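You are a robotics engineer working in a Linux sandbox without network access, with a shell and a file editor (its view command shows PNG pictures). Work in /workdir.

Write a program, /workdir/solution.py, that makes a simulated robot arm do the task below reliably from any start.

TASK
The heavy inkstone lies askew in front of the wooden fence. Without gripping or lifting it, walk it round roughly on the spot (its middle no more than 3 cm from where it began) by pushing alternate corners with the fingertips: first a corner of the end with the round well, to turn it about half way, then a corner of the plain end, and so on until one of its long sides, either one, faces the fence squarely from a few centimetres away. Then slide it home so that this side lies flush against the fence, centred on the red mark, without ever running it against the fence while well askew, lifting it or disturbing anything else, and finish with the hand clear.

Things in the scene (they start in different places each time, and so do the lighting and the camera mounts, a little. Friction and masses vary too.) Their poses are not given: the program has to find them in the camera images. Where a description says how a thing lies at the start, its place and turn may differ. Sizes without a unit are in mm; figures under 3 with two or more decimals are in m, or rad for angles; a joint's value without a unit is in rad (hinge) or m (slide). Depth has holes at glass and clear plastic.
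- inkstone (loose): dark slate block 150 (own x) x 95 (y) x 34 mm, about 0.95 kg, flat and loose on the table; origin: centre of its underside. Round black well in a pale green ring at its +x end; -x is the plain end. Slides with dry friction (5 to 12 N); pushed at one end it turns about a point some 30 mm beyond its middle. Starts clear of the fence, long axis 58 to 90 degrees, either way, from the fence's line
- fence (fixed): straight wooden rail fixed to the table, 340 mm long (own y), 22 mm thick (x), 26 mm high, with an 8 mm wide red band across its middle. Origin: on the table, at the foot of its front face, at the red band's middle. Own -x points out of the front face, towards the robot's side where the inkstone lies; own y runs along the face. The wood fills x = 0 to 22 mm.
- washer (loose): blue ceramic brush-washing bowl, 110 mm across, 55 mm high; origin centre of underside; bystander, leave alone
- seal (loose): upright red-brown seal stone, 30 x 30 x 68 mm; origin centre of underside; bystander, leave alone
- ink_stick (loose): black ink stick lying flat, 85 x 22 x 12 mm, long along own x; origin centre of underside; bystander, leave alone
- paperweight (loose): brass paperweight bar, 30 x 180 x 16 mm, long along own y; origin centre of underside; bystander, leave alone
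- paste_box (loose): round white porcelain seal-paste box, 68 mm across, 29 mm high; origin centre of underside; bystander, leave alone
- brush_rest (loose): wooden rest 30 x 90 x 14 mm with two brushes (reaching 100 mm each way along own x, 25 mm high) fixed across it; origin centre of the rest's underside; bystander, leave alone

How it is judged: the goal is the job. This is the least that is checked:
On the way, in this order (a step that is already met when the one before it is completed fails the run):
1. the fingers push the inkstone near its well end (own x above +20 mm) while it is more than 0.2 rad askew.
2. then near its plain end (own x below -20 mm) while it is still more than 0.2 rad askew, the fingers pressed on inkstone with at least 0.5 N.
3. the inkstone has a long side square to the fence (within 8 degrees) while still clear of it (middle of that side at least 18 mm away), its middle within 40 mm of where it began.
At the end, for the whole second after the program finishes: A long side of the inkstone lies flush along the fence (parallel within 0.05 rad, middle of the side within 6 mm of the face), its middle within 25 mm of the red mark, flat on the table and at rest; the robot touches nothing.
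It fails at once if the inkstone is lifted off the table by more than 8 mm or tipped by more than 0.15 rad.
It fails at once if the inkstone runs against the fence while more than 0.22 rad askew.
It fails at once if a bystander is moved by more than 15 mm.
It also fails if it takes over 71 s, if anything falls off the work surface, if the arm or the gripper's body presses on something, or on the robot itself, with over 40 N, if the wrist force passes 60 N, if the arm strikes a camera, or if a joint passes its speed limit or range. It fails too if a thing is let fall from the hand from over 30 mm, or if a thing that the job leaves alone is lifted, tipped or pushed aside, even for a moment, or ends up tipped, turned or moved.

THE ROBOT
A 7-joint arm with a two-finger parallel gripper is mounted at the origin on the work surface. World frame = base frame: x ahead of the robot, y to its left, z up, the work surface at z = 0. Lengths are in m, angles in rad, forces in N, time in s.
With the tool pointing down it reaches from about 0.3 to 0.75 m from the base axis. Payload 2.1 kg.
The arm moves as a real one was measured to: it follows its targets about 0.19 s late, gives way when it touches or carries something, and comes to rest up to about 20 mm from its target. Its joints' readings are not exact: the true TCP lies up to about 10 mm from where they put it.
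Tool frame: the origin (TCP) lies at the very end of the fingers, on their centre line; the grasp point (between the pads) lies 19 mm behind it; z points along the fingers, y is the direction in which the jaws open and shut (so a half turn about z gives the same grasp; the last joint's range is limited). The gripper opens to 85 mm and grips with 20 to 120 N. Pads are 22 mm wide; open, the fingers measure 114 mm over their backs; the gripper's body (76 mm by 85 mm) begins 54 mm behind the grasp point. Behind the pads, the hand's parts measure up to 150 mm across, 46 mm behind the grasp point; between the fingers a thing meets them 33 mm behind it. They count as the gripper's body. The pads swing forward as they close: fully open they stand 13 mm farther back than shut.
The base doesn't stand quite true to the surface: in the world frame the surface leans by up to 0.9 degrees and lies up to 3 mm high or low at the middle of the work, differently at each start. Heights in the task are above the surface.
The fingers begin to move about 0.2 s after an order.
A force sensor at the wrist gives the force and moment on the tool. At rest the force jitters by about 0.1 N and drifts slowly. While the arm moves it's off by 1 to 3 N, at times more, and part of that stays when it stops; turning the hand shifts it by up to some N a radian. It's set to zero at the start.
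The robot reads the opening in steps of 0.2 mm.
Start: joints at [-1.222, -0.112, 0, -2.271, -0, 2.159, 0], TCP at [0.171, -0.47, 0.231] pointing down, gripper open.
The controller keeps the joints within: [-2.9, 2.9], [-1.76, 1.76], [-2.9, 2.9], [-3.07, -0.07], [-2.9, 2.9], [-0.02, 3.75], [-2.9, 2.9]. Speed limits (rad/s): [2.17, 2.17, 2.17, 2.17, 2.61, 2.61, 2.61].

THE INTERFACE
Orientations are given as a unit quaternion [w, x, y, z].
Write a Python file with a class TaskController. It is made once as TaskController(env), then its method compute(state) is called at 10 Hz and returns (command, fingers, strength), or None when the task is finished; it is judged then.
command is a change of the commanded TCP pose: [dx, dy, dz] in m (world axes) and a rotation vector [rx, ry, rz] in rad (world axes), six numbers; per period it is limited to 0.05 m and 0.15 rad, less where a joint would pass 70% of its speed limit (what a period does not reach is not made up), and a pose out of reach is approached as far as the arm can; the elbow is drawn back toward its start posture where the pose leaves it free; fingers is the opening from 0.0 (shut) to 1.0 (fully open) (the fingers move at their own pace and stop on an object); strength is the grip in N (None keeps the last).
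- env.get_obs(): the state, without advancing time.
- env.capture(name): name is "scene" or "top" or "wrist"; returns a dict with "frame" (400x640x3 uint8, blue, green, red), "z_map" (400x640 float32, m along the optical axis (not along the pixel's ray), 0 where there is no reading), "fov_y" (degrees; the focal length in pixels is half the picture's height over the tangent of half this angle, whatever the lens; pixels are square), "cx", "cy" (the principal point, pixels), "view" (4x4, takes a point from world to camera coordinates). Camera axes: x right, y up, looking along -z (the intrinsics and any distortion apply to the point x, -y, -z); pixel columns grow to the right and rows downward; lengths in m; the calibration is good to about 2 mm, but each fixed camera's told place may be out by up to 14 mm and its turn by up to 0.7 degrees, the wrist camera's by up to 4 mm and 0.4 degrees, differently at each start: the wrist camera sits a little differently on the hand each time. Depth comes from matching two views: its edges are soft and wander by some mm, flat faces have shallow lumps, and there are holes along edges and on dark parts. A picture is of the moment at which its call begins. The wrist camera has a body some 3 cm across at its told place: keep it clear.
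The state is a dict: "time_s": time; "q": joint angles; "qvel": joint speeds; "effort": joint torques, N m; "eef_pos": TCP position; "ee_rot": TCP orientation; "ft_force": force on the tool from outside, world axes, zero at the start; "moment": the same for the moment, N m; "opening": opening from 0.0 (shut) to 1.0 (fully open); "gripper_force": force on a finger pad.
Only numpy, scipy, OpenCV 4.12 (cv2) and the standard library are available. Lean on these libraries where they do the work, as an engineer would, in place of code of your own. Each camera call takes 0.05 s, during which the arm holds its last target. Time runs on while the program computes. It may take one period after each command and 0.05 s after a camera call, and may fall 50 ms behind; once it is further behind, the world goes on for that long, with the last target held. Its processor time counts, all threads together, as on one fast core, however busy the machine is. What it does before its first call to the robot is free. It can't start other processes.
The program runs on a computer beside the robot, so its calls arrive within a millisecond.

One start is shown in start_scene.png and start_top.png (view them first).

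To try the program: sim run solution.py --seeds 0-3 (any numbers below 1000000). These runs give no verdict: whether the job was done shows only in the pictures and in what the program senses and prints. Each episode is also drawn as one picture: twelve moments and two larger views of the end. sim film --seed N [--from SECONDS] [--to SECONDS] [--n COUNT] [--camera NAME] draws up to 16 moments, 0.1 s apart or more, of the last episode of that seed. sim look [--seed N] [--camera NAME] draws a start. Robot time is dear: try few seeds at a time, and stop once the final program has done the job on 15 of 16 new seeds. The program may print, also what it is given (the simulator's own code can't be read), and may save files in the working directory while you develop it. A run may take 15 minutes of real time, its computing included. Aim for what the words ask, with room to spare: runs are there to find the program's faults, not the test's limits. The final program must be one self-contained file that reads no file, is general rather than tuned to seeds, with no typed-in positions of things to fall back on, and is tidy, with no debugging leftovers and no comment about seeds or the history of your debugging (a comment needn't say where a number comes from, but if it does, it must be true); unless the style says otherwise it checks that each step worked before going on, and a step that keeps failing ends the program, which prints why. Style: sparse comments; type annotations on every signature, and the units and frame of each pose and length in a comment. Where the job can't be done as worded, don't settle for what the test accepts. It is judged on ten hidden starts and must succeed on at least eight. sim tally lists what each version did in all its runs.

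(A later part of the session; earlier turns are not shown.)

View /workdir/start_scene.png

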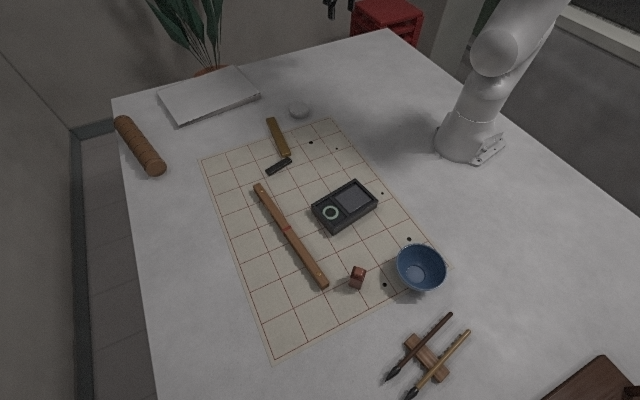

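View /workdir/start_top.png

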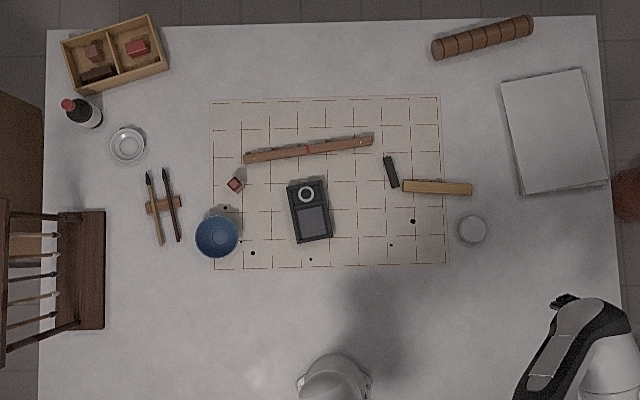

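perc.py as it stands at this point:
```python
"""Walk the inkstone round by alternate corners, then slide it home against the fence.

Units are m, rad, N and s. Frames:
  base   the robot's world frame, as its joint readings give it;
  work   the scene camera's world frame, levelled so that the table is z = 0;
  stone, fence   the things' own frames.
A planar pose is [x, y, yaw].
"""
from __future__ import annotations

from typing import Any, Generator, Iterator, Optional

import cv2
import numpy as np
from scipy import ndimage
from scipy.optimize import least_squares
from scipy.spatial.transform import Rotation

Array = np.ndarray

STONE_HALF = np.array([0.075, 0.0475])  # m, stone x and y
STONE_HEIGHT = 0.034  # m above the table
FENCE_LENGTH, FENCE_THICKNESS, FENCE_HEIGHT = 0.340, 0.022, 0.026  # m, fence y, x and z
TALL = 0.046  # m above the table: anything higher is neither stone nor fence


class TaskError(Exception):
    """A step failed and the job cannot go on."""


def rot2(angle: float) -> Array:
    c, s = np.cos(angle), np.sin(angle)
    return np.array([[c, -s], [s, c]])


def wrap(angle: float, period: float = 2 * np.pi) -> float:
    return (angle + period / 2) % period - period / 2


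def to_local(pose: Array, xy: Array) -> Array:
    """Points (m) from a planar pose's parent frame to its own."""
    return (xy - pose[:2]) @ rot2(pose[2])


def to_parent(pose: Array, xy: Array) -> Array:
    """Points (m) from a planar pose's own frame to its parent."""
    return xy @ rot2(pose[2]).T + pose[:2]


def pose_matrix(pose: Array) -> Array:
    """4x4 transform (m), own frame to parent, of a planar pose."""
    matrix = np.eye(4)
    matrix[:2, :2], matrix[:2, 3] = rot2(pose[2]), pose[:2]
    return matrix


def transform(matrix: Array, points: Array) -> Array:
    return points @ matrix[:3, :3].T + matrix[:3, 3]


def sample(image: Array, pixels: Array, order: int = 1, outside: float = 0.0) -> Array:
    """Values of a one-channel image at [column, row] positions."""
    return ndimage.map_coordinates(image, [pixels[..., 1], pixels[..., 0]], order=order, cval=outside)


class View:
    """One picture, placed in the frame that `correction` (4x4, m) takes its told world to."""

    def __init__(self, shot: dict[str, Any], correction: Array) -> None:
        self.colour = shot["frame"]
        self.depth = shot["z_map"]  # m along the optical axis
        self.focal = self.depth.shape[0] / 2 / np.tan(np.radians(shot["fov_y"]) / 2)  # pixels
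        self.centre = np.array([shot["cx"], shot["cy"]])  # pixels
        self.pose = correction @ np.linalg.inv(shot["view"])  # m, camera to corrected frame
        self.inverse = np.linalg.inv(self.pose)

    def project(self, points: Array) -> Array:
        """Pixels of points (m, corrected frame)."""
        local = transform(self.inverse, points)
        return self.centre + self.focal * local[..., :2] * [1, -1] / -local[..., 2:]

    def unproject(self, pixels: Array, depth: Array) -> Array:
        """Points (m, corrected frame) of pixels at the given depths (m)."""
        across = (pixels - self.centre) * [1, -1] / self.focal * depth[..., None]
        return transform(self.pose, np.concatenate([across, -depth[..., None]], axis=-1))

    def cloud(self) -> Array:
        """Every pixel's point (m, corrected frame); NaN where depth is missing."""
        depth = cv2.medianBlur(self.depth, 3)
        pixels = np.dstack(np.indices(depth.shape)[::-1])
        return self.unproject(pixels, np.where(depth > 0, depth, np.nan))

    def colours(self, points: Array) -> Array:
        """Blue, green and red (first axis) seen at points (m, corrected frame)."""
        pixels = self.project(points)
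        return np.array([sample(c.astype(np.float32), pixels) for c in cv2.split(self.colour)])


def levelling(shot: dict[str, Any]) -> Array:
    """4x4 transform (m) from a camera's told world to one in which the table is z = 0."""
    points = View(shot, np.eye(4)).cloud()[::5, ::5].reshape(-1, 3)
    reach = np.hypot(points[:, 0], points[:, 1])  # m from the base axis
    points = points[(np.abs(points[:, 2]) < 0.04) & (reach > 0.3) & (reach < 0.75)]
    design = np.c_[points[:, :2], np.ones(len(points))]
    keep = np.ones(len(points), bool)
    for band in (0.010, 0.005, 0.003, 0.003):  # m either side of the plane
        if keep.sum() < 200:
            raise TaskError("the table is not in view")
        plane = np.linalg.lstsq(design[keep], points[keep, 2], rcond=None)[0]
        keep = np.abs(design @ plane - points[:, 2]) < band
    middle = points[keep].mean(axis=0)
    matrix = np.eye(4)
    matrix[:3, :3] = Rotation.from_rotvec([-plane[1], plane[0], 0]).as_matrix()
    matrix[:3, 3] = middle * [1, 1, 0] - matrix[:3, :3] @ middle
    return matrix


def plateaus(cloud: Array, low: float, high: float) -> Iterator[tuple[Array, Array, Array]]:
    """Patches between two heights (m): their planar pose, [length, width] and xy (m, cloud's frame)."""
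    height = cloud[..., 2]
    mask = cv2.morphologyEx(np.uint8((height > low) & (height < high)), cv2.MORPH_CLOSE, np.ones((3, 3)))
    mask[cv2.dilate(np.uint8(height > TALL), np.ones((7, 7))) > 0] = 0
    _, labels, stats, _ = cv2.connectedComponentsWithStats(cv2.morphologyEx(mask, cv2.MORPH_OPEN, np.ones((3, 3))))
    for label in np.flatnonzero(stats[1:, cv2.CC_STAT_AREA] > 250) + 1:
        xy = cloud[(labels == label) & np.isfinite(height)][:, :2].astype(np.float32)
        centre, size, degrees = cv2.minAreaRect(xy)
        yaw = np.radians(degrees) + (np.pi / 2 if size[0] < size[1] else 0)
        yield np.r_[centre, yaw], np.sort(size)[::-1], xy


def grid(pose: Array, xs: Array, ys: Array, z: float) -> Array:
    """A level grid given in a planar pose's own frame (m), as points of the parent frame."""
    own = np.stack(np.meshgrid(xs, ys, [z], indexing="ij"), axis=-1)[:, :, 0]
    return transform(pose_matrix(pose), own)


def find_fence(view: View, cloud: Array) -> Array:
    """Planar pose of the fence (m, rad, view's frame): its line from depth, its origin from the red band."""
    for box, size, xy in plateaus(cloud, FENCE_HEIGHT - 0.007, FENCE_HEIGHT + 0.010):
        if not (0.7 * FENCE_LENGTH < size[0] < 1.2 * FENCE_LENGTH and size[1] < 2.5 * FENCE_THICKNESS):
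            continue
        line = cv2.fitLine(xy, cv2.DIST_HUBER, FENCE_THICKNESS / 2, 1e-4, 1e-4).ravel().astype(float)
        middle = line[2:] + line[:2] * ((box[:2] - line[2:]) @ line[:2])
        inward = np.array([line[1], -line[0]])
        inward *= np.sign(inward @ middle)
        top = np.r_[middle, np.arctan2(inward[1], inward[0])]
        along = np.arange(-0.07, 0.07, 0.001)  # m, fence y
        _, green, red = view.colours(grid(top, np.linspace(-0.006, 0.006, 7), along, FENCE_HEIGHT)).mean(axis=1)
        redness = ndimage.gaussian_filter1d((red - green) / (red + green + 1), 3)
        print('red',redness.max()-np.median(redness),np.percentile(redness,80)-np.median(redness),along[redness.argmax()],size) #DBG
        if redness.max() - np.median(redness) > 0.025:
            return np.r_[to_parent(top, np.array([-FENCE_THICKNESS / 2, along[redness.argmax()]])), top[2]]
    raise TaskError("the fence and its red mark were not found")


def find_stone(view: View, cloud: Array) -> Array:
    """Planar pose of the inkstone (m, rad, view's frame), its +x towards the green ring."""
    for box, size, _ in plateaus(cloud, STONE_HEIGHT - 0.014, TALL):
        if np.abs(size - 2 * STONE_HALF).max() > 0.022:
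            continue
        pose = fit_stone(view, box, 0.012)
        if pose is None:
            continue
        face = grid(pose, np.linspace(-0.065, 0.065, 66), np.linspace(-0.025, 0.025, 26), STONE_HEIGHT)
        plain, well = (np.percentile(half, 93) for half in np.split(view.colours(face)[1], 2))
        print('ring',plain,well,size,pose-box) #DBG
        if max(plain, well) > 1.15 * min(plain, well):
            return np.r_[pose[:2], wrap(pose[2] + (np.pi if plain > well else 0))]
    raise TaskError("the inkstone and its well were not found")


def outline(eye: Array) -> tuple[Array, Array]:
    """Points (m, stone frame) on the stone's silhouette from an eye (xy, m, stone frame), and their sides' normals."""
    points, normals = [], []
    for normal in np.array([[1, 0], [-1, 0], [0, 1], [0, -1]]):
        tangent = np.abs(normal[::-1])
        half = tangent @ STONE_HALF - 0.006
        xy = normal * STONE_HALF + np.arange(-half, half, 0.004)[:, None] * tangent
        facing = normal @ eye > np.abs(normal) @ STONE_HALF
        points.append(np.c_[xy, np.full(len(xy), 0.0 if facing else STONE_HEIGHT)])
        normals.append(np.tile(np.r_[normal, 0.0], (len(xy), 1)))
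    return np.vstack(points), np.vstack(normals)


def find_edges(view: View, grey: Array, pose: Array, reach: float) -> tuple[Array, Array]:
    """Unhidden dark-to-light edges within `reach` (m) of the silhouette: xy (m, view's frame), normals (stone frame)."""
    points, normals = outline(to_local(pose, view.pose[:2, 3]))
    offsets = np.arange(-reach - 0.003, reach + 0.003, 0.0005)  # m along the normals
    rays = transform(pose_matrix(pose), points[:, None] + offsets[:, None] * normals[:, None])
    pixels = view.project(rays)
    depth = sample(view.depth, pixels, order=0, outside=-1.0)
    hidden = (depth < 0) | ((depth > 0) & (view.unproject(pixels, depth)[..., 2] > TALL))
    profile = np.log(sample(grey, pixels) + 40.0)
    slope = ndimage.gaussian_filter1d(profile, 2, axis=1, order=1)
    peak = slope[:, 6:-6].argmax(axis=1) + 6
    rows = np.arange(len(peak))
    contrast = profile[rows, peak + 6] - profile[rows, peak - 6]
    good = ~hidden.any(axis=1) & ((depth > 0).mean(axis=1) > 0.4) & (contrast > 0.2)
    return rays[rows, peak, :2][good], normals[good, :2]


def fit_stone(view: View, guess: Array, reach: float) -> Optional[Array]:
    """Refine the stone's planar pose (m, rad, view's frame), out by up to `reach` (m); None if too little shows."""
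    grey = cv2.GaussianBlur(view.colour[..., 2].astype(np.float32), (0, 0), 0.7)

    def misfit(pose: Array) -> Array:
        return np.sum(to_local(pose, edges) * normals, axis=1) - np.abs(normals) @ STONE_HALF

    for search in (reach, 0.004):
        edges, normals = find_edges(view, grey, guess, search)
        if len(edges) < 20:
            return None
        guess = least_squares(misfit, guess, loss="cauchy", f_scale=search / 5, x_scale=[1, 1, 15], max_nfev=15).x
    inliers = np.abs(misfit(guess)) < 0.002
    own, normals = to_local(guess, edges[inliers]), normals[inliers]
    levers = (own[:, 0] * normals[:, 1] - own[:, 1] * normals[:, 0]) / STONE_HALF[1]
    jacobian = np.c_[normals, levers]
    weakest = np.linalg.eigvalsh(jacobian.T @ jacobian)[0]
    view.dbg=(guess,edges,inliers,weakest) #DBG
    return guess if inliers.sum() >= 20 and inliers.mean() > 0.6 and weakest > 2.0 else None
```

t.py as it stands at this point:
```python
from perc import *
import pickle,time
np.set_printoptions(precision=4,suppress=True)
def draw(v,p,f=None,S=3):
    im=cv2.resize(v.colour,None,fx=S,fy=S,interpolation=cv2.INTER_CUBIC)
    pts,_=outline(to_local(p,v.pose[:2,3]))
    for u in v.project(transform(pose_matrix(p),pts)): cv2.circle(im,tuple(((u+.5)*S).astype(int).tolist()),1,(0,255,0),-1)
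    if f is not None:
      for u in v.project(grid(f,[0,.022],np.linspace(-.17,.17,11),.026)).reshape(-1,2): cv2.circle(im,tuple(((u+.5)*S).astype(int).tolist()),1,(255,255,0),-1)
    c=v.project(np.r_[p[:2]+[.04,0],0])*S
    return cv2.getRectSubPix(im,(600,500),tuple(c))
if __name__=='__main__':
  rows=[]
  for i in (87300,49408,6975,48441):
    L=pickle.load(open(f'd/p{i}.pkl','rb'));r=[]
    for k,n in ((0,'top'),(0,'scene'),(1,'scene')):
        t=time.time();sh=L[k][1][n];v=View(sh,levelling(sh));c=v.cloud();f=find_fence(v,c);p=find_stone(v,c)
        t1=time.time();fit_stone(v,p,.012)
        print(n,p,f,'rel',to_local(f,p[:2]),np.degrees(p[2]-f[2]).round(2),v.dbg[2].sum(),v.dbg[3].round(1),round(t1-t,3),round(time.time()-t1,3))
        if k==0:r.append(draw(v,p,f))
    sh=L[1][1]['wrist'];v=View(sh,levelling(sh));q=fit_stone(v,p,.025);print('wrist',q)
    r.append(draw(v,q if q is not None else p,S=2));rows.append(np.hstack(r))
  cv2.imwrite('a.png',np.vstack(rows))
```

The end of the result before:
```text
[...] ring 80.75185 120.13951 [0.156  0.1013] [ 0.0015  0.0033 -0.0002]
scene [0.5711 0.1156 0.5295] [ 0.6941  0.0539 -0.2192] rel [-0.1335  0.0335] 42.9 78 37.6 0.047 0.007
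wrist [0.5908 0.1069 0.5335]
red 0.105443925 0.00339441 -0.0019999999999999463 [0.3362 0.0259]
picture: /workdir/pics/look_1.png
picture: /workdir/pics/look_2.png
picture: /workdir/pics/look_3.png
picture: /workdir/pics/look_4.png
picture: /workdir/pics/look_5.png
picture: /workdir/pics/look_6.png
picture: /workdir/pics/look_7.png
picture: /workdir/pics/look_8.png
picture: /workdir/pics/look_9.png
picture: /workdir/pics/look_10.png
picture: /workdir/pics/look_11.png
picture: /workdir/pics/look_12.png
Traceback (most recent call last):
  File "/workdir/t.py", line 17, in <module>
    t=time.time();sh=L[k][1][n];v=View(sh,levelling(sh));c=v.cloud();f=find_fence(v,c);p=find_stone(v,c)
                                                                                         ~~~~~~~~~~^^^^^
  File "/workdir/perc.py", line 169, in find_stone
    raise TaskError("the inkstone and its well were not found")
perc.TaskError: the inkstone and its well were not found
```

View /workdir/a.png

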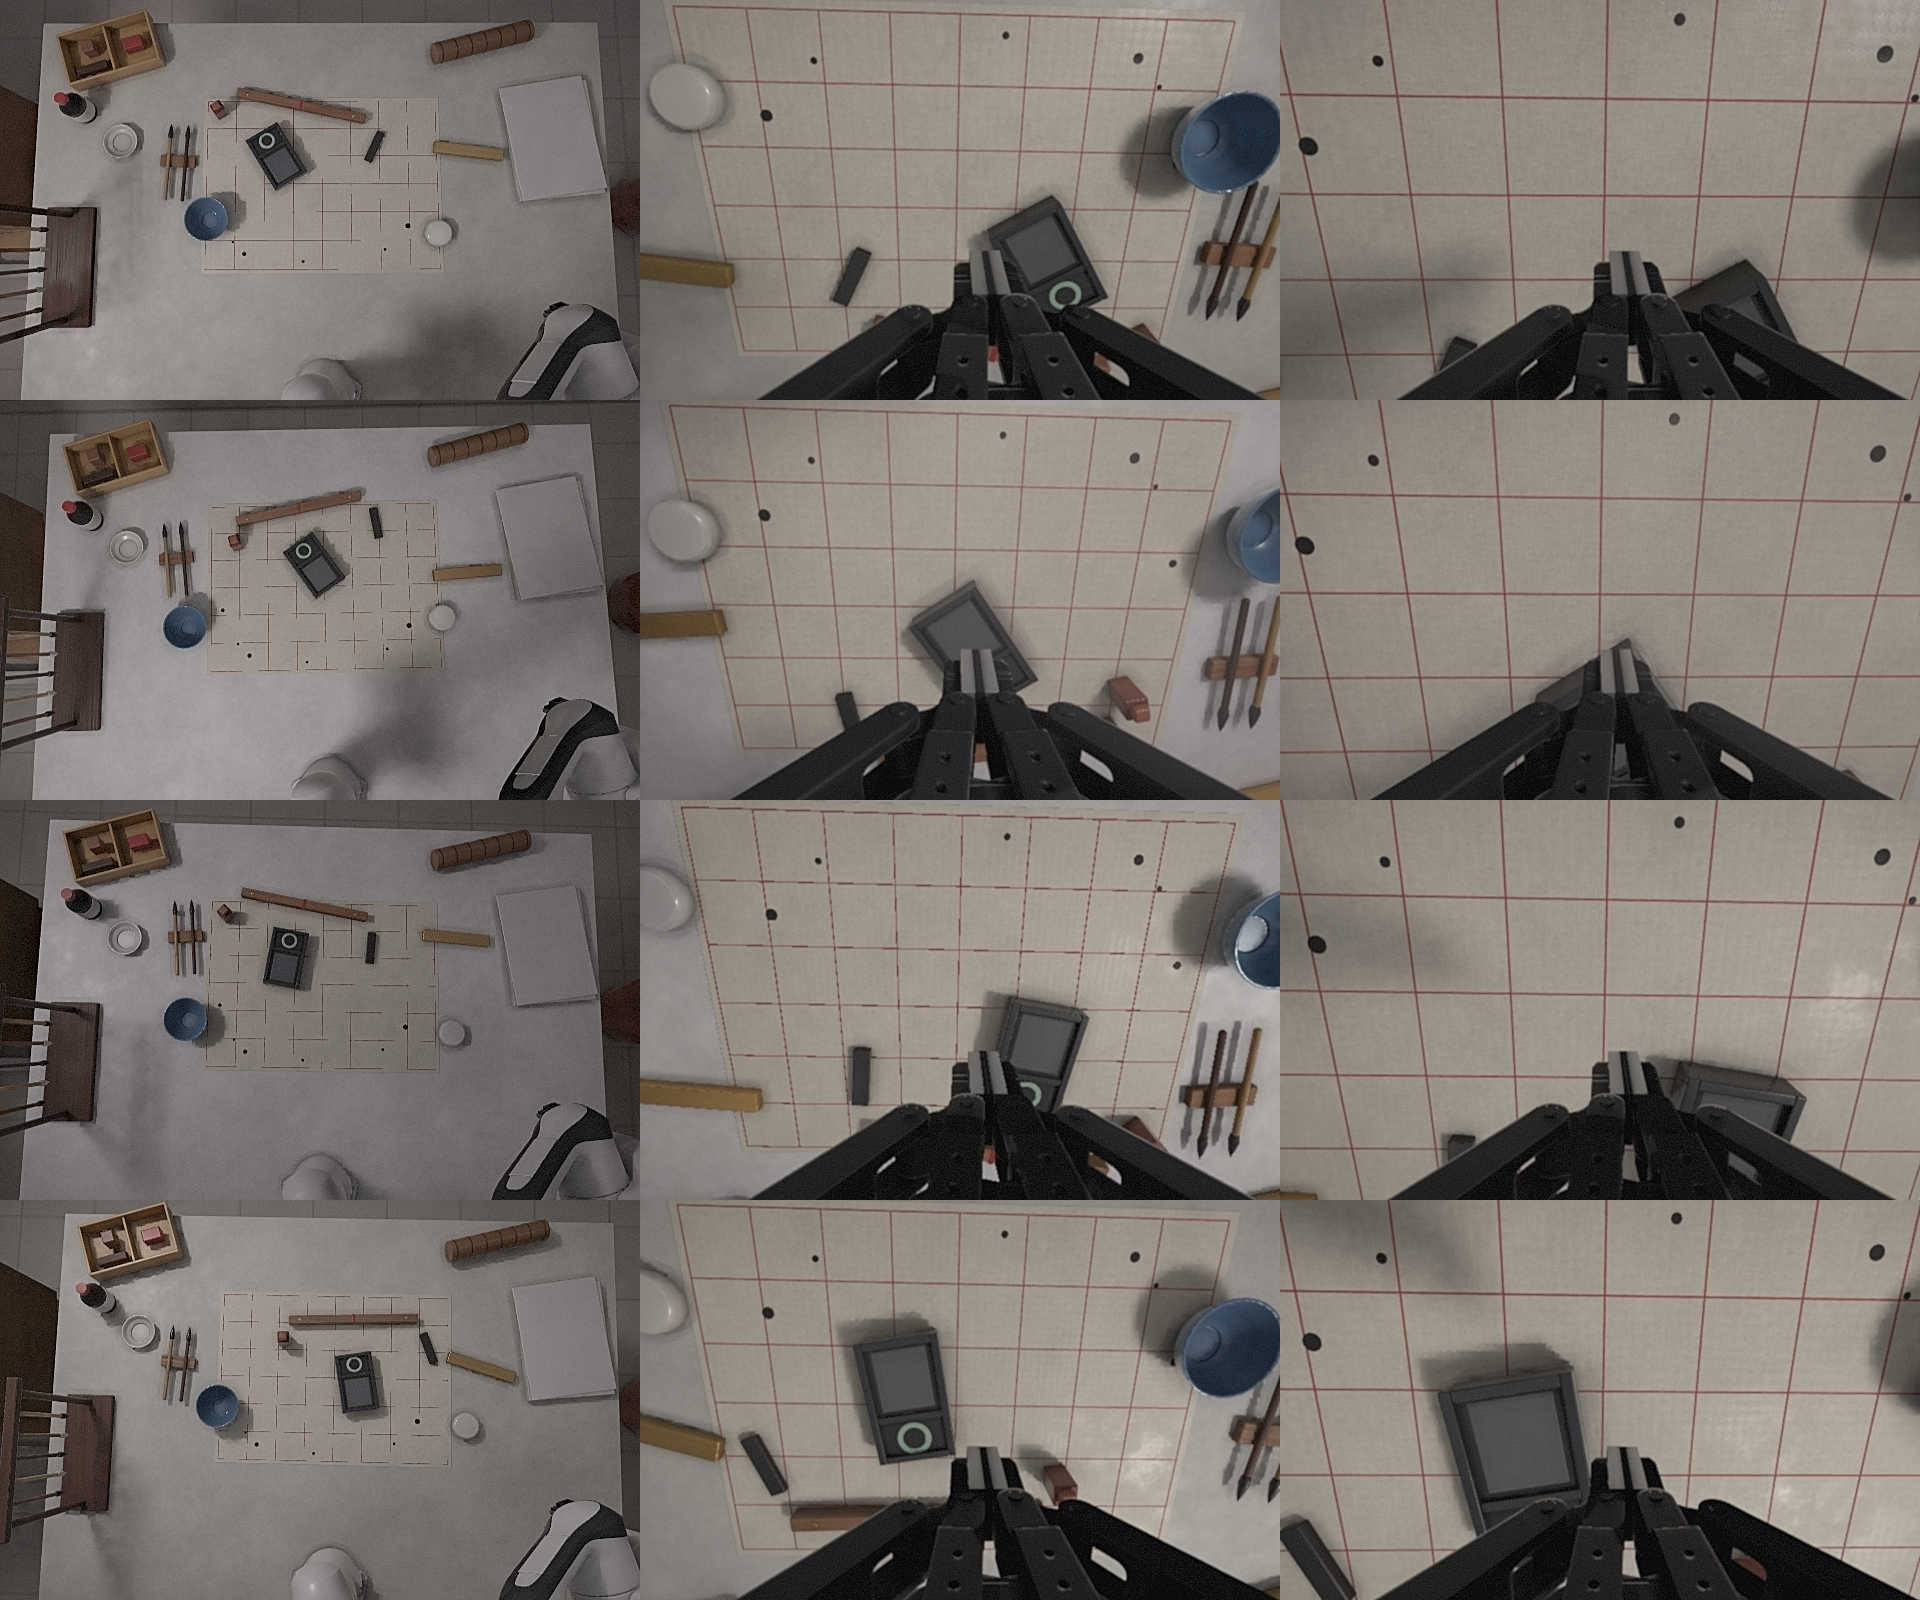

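```bash
cd /workdir; cat > t2.py <<'E'
from t import *
L=pickle.load(open(f'd/p49408.pkl','rb'));sh=L[0][1]['top'];v=View(sh,levelling(sh));c=v.cloud()
for b,s,xy in plateaus(c,.02,TALL):
    print(b,s)
    if np.abs(s - 2 * STONE_HALF).max()<.03:
        print(fit_stone(v,b,.012)); print(v.dbg[0],v.dbg[2].sum(),len(v.dbg[2]),v.dbg[3]);print(to_local(v.dbg[0],v.dbg[1]).T)
ims=[cv2.resize(cv2.imread(f'pics/look_{i}.png'),(640,400)) for i in range(1,13)]
cv2.imwrite('b.png',np.vstack([np.hstack(ims[i:i+3]) for i in range(0,12,3)]))
E
python3 t2.py
```

View /workdir/b.png

```text
[0.8613 0.5883 1.815 ] [0.2359 0.1305]
[0.8737 0.4585 0.2346] [0.1301 0.0211]
[0.8719 0.5145 1.8154] [0.0569 0.0468]
[0.792  0.606  1.9201] [0.0973 0.0568]
[ 0.614  -0.5752  0.1409] [0.3022 0.2192]
[0.7083 0.0848 1.7648] [0.3362 0.0245]
[0.553  0.0459 0.5964] [0.1517 0.0961]
None
[0.5544 0.0453 0.5939] 62 111 20.986100893134
[[ 0.0714  0.0714  0.0719  0.0714  0.0709  0.0713  0.0728  0.0713  0.0708
   0.0702  0.0717  0.0717  0.0717  0.0707  0.0701  0.0711  0.0706  0.0701
   0.0711  0.0705  0.07   -0.0756 -0.0756 -0.0751 -0.0741 -0.0746 -0.0747
  -0.0732 -0.0747 -0.0742 -0.0743 -0.0753 -0.0753 -0.0758 -0.0748 -0.0739
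  -0.0744 -0.0739 -0.0744 -0.0744 -0.0745 -0.074  -0.071  -0.067  -0.063
  -0.059  -0.055  -0.051  -0.047  -0.043  -0.039  -0.035  -0.031  -0.027
  -0.023  -0.019  -0.015  -0.011  -0.007  -0.003   0.001   0.005   0.009
   0.013   0.017   0.021   0.025   0.029   0.033   0.037   0.041   0.045
   0.049   0.053   0.057   0.061   0.065  -0.0705 -0.0665 -0.0625 -0.0585
  -0.0545 -0.0505 -0.0465 -0.0425 -0.0385 -0.0345 -0.0305 -0.0265 -0.0225
  -0.0185 -0.0145 -0.0105 -0.0065 -0.0025  0.0015  0.0055  0.0095  0.0135
   0.0175  0.0215  0.0295  0.0335  0.0375  0.0415  0.0455  0.0495  0.0535
   0.0575  0.0615  0.0655]
 [-0.0402 -0.0362 -0.0322 -0.0282 -0.0242 -0.0202 -0.0162 -0.0122 -0.0082
  -0.0042 -0.0002  0.0038  0.0078  0.0118  0.0158  0.0198  0.0238  0.0278
   0.0318  0.0358  0.0398 -0.041  -0.037  -0.033  -0.029  -0.025  -0.021
  -0.017  -0.013  -0.009  -0.005  -0.001   0.003   0.007   0.011   0.015
   0.019   0.023   0.027   0.031   0.035   0.039   0.0465  0.047   0.0476
   0.0466  0.0461  0.0461  0.0466  0.0472  0.0472  0.0467  0.0462  0.0468
   0.0468  0.0478  0.0468  0.0463  0.0469  0.0469  0.0464  0.0479  0.0469
   0.0465  0.047   0.047   0.047   0.0476  0.0476  0.0466  0.0471  0.0471
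   0.0472  0.0477  0.0477  0.0472  0.0478 -0.046  -0.046  -0.0459 -0.0454
  -0.0449 -0.0454 -0.0454 -0.0453 -0.0453 -0.0453 -0.0453 -0.0452 -0.0447
  -0.0447 -0.0462 -0.0457 -0.0446 -0.0451 -0.0451 -0.0451 -0.0445 -0.0445
  -0.0445 -0.0465 -0.0434 -0.0449 -0.0449 -0.0449 -0.0444 -0.0443 -0.0443
  -0.0448 -0.0443 -0.0437]]
[0.3915 0.3506 2.898 ] [0.1126 0.0572]
[ 0.4095 -0.284   2.3191] [0.0613 0.0578]
```

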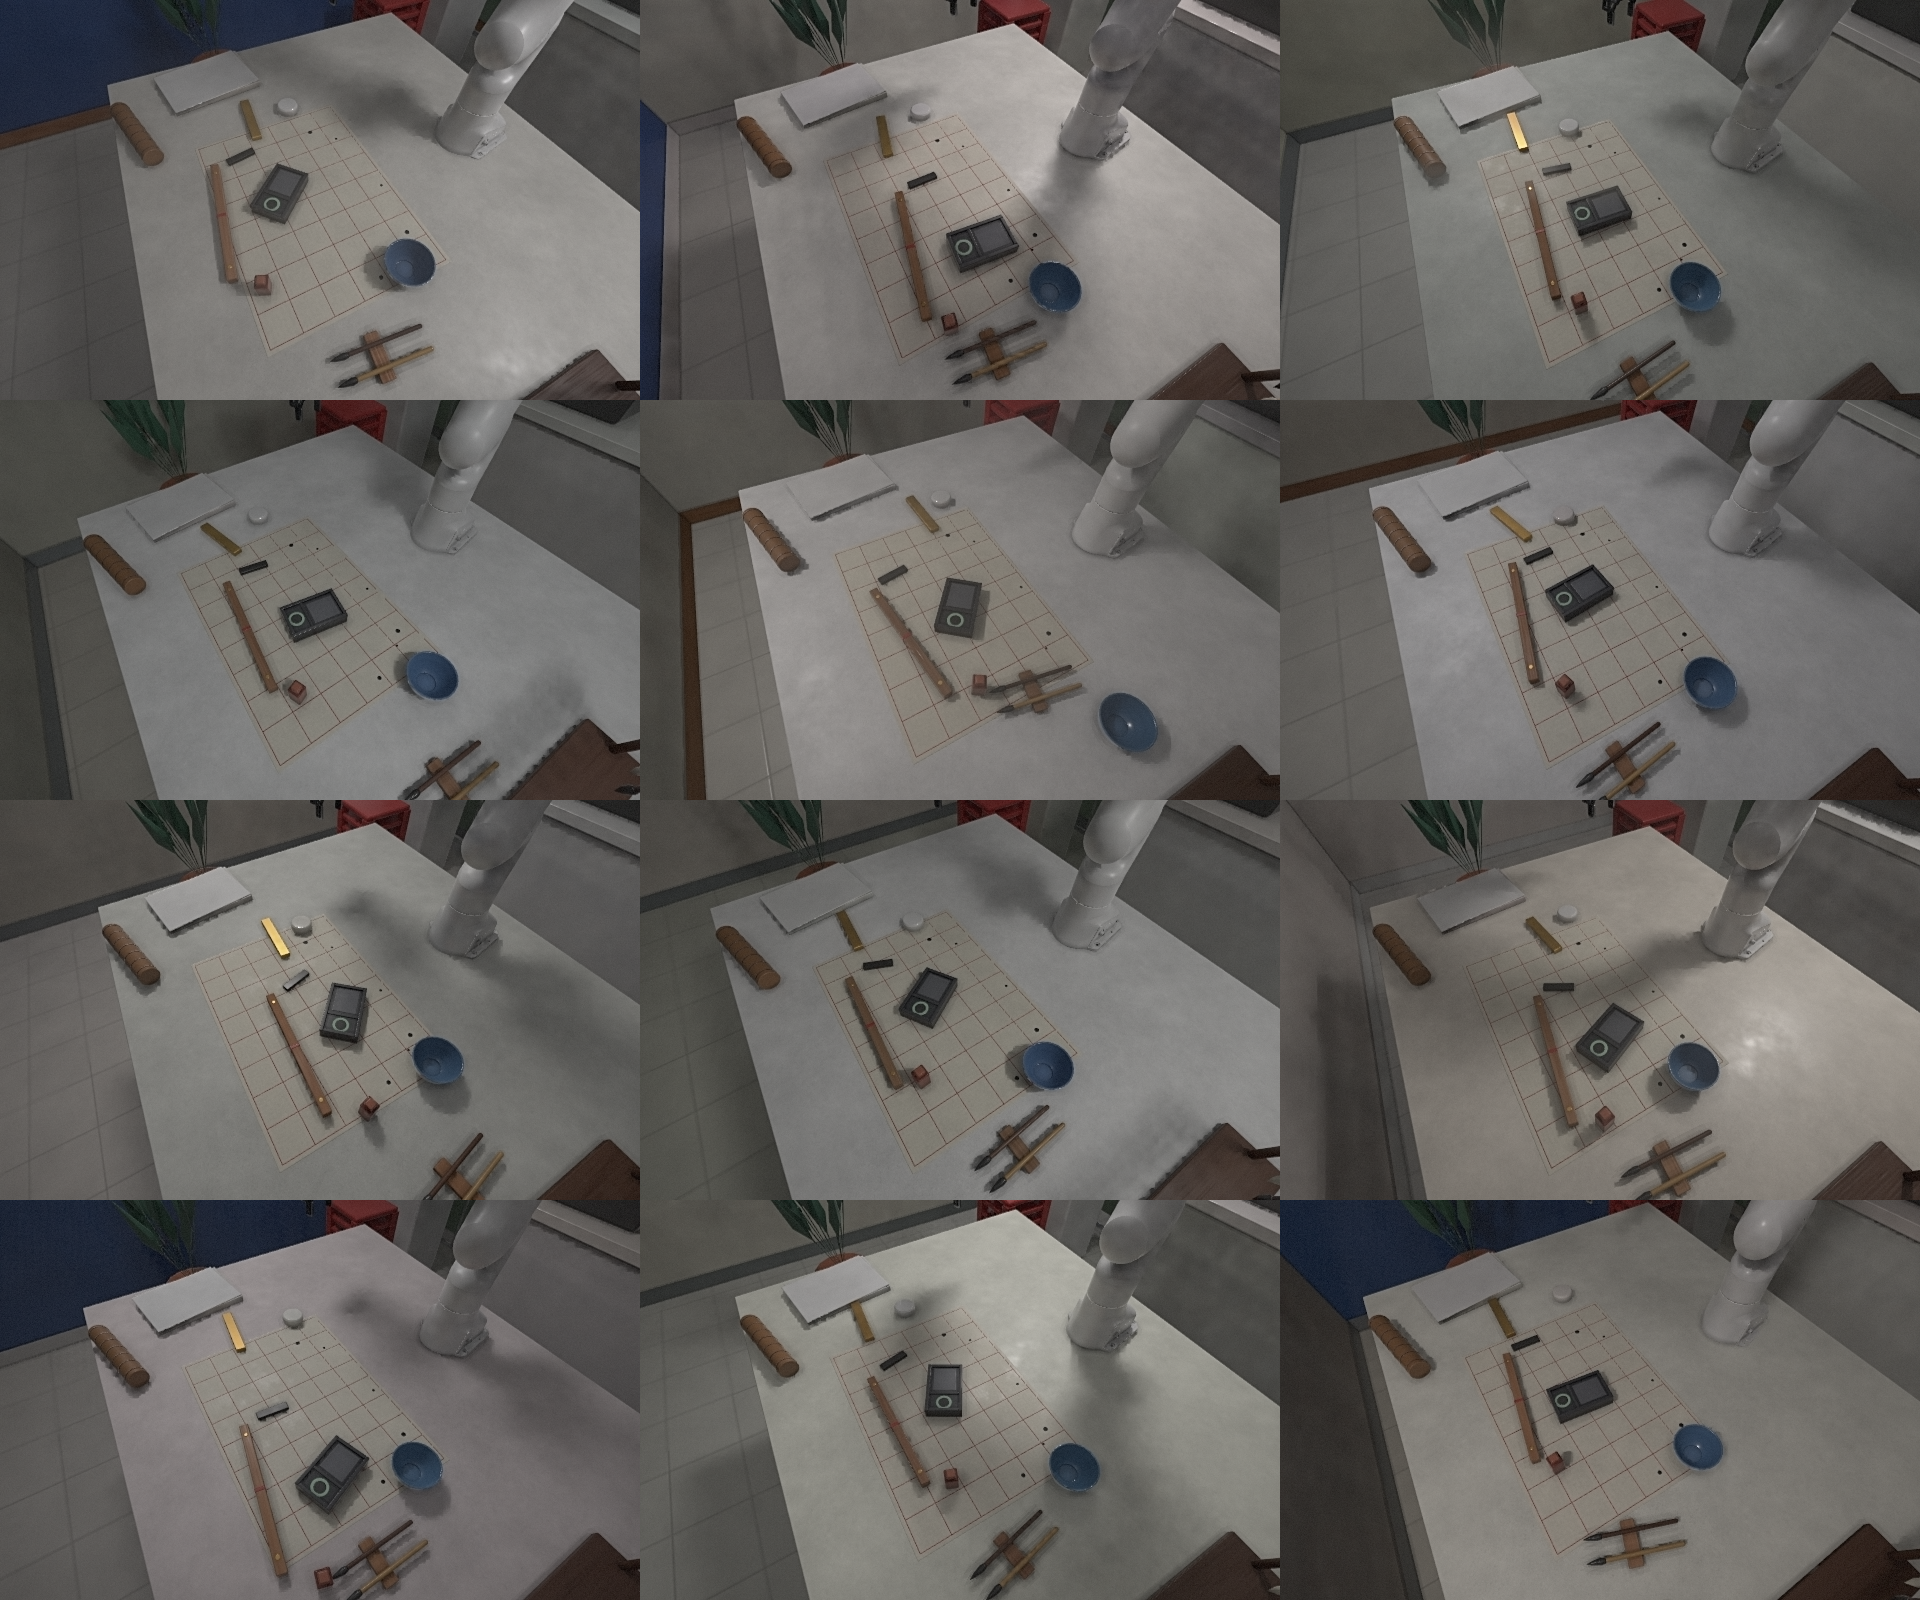

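```bash
cd /workdir; python3 - <<'E'
s=open('perc.py').read()
a=s.index("    profile = np.log");b=s.index("    return rays[rows")
s=s[:a]+'''    profile = sample(grey, pixels) + 20.0
    slope = ndimage.gaussian_filter1d(profile, 2, axis=1, order=1)
    crest = np.where(slope == ndimage.maximum_filter1d(slope, 5, axis=1), slope, 0.0)
    inside, outside = profile[:, :-12], profile[:, 12:]
    rows, peak = np.arange(len(rays)), (crest[:, 6:-6] / inside**2).argmax(axis=1)
    distinct = (outside > 1.2 * inside) & (crest[:, 6:-6] > 0)
    good = distinct[rows, peak] & ~hidden.any(axis=1) & ((depth > 0).mean(axis=1) > 0.4)
'''+s[b:].replace("rays[rows, peak, :2]","rays[rows, peak + 6, :2]")
s=s.replace("view.dbg=(guess,edges,inliers,weakest)","view.dbg=(guess,edges,inliers,weakest,np.median(misfit(guess)) if False else 0)").replace("< 0.002\n","< 0.0025\n")
open('perc.py','w').write(s)
s=open('t.py').read()
s=s.replace("v.dbg[2].sum(),","v.dbg[2].sum(),len(v.dbg[2]),'swell',np.median((np.abs(to_local(v.dbg[0],v.dbg[1]))-STONE_HALF).max(1)).round(4),")
open('t.py','w').write(s)
E
python3 t.py
cat > t3.py <<'E'
from t import *
r=[]
for i in (87300,49408,6975,48441):
    L=pickle.load(open(f'd/p{i}.pkl','rb'));st,c=L[2];q=st['ee_rot']
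    T=np.eye(4);T[:3,:3]=Rotation.from_quat([*q[1:],q[0]]).as_matrix();T[:3,3]=st['eef_pos']
    v=View(c['wrist'],np.linalg.inv(T));print(v.pose[:3,3],v.focal,v.centre)
    P=v.cloud().reshape(-1,3)
    for z in (-.005,-.015,-.025,-.035,-.045,-.055,-.07,-.085):
        m=np.abs(P[:,2]-z)<.004;print(z,m.sum(),np.percentile(P[m,0],[5,50,95]),np.percentile(P[m,1],[2,98]))
    im=cv2.resize(v.colour,None,fx=4,fy=4,interpolation=cv2.INTER_CUBIC)
    for u in v.project(np.array([[-.011,y,z] for y in(-.0075,0,.0075) for z in (0,-.0375)])):cv2.circle(im,tuple(((u+.5)*4).astype(int).tolist()),3,(0,255,0),-1)
    r.append(im[880:1380,1120:1600])
cv2.imwrite('b.png',np.hstack(r))
E
python3 t3.py
```

View /workdir/a.png

View /workdir/b.png

```text
red 0.12002441 0.009462178 -0.0009999999999999454 [0.3334 0.0248]
ring 76.08831 147.35742 [0.1563 0.0961] [-0.0012  0.0003  0.0027]
top [0.5857 0.1171 0.5334] [ 0.7098  0.0555 -0.2212] rel [-0.1347  0.0329] 43.24 105 110 swell -0.0005 36.0 0.078 0.005
red 0.093728885 0.0030454397 0.0020000000000000573 [0.342  0.0258]
ring 79.31011 118.430176 [0.1549 0.1007] [ 0.0016  0.0031 -0.0151]
scene [0.5707 0.1155 0.5311] [ 0.6944  0.054  -0.22  ] rel [-0.1341  0.033 ] 43.04 108 109 swell -0.0 39.9 0.046 0.005
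red 0.003000578 0.0016822591 -0.068 [0.3311 0.0099]
red 0.09107998 0.0026146322 0.0010000000000000564 [0.342  0.0252]
ring 80.720375 119.93387 [0.156  0.1013] [0.001  0.0031 0.0015]
scene [0.5707 0.1154 0.5312] [ 0.6941  0.0539 -0.2192] rel [-0.1339  0.0332] 43.0 111 111 swell -0.0001 41.0 0.036 0.006
wrist [0.5905 0.1071 0.5344]
red 0.105443925 0.00339441 -0.0019999999999999463 [0.3362 0.0259]
ring 77.252914 139.53676 [0.1517 0.0961] [ 0.0002 -0.0006 -0.0044]
top [0.5533 0.0453 0.592 ] [0.6959 0.0803 0.1964] rel [-0.1468 -0.0065] 22.66 101 112 swell -0.0012 33.4 0.052 0.007
red 0.10321039 0.0045799166 0.0010000000000000564 [0.3419 0.0233]
ring 70.190094 119.402916 [0.1605 0.1015] [ 0.0021  0.0047 -0.0086]
scene [0.5669 0.0275 0.5971] [0.7133 0.0627 0.2005] rel [-0.1504 -0.0054] 22.72 108 110 swell -0.0004 38.8 0.036 0.006
red 0.0035343198 0.0012443624 -0.012999999999999956 [0.3258 0.0096]
red 0.10332438 0.0049732625 0.0010000000000000564 [0.3432 0.0234]
ring 72.286285 122.58115 [0.1576 0.1013] [ 0.0011  0.0033 -0.0066]
scene [0.5669 0.0274 0.5966] [0.7134 0.0621 0.2001] rel [-0.1505 -0.0049] 22.72 109 111 swell -0.0004 39.8 0.043 0.005
wrist [0.5737 0.011  0.5914]
red 0.13112661 0.0034301132 5.551115123125783e-17 [0.3323 0.0244]
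ring 122.50179 63.421577 [0.1504 0.0976] [-0.0023  0.0005  0.0179]
top [ 0.5854  0.1003 -0.1668] [ 0.7204  0.0568 -0.1843] rel [-0.1408  0.018 ] 1.0 99 111 swell -0.0008 30.9 0.044 0.006
red 0.14123568 0.0057908893 5.551115123125783e-17 [0.3401 0.0242]
ring 116.00494 68.97021 [0.1526 0.103 ] [0.0013 0.0025 0.0035]
scene [ 0.5694  0.1081 -0.1724] [ 0.7045  0.0644 -0.1773] rel [-0.1407  0.0192] 0.28 109 109 swell -0.0007 41.9 0.039 0.005
red 0.0016427767 0.0009047529 -0.05099999999999999 [0.3228 0.0111]
red 0.148119 0.00647825 -0.0009999999999999454 [0.3401 0.0227]
ring 116.9093 70.19012 [0.1526 0.1027] [ 0.0011  0.0026 -0.0056]
scene [ 0.5694  0.1082 -0.172 ] [ 0.7044  0.0637 -0.1796] rel [-0.1408  0.0196] 0.44 105 106 swell -0.0005 41.9 0.041 0.005
wrist [ 0.5864  0.0879 -0.184 ]
red 0.12032759 0.0039459765 0.0020000000000000573 [0.3364 0.0246]
ring 149.61594 138.38876 [0.1548 0.0865] [-0.0034 -0.0118  0.0573]
ring 75.46772 140.58588 [0.1547 0.0963] [-0.0016 -0.0001  0.0336]
top [ 0.4981 -0.0675  0.1714] [ 0.6539 -0.0569  0.0337] rel [-0.1561 -0.0054] 7.89 110 112 swell -0.0007 39.8 0.057 0.006
red 0.10592899 0.008919269 5.551115123125783e-17 [0.3417 0.0228]
ring 69.32393 121.39819 [0.1545 0.1044] [0.0004 0.0033 0.0099]
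scene [ 0.5002 -0.0548  0.1652] [ 0.6573 -0.0426  0.0431] rel [-0.1575 -0.0054] 6.99 109 112 swell -0.001 42.0 0.038 0.007
red 0.0011771908 0.0007612277 -0.059 [0.3245 0.0109]
red 0.10288024 0.00851804 -0.0009999999999999454 [0.3416 0.0231]
ring 69.91708 120.48353 [0.1548 0.1043] [0.0014 0.0039 0.015 ]
scene [ 0.5005 -0.0541  0.1778] [ 0.6572 -0.0433  0.0449] rel [-0.157  -0.0038] 7.62 108 112 swell -0.0008 42.0 0.042 0.008
wrist [ 0.4962 -0.0695  0.1605]
[-0.0768  0.0105 -0.1425] 344.2877089325218 [318.2683 197.0344]
-0.005 188 [-0.0092 -0.0083  0.0107] [-0.0203  0.0117]
-0.015 606 [-0.0092 -0.0067  0.0046] [-0.0267  0.0124]
-0.025 691 [-0.0092 -0.008   0.0018] [-0.0148  0.023 ]
-0.035 857 [-0.0092 -0.0086  0.0114] [-0.0227  0.0299]
-0.045 1596 [-0.0113 -0.0097  0.0069] [-0.0331  0.03  ]
-0.055 6298 [-0.0106 -0.0086  0.0097] [-0.0366  0.0341]
-0.07 6512 [-0.0152 -0.0101 -0.002 ] [-0.0487  0.0459]
-0.085 3053 [-0.0155 -0.0149 -0.0099] [-0.0552  0.0524]
[-0.0768  0.0105 -0.1425] 344.2877089325218 [318.2683 197.0344]
-0.005 163 [-0.0099 -0.0087  0.0188] [-0.0479  0.0301]
-0.015 589 [-0.0099 -0.0062  0.0094] [-0.0354  0.017 ]
-0.025 762 [-0.0098 -0.0063  0.0032] [-0.0123  0.0243]
-0.035 860 [-0.0099 -0.0091  0.0086] [-0.0327  0.0309]
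-0.045 1672 [-0.0122 -0.0105  0.0059] [-0.0329  0.0358]
-0.055 6134 [-0.0113 -0.0095  0.0088] [-0.0328  0.0389]
-0.07 6666 [-0.0159 -0.0108 -0.0013] [-0.0449  0.0496]
-0.085 3920 [-0.0162 -0.0156 -0.0102] [-0.0517  0.0571]
[-0.0768  0.0105 -0.1425] 344.2877089325218 [318.2683 197.0344]
-0.005 224 [-0.0084 -0.0078  0.0006] [-0.0396  0.013 ]
-0.015 638 [-0.0081 -0.0055 -0.0033] [-0.0137  0.0133]
-0.025 734 [-0.0081 -0.005   0.009 ] [-0.042   0.0339]
-0.035 914 [-0.0081 -0.0066  0.0119] [-0.0384  0.0241]
-0.045 1986 [-0.0105 -0.0088  0.0097] [-0.0348  0.0327]
-0.055 6320 [-0.0095 -0.0068  0.0107] [-0.0367  0.0358]
-0.07 6537 [-0.0144 -0.0091 -0.0004] [-0.0487  0.0485]
-0.085 2118 [-0.0146 -0.014  -0.0095] [-0.0177  0.054 ]
[-0.0768  0.0105 -0.1425] 344.2877089325218 [318.2683 197.0344]
-0.005 137 [-0.0113 -0.0102  0.031 ] [-0.0771  0.0278]
-0.015 530 [-0.0115 -0.0096  0.0082] [-0.0153  0.0221]
-0.025 682 [-0.0116 -0.0095  0.0053] [-0.0164  0.0231]
-0.035 723 [-0.0117 -0.0112  0.0119] [-0.0416  0.0424]
-0.045 1478 [-0.0139 -0.0121  0.0058] [-0.0388  0.0279]
-0.055 5932 [-0.0132 -0.0107  0.0072] [-0.0357  0.0356]
-0.07 6129 [-0.0177 -0.0126 -0.0014] [-0.0468  0.0464]
-0.085 5978 [-0.018  -0.0171 -0.0114] [-0.0549  0.0551]
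```

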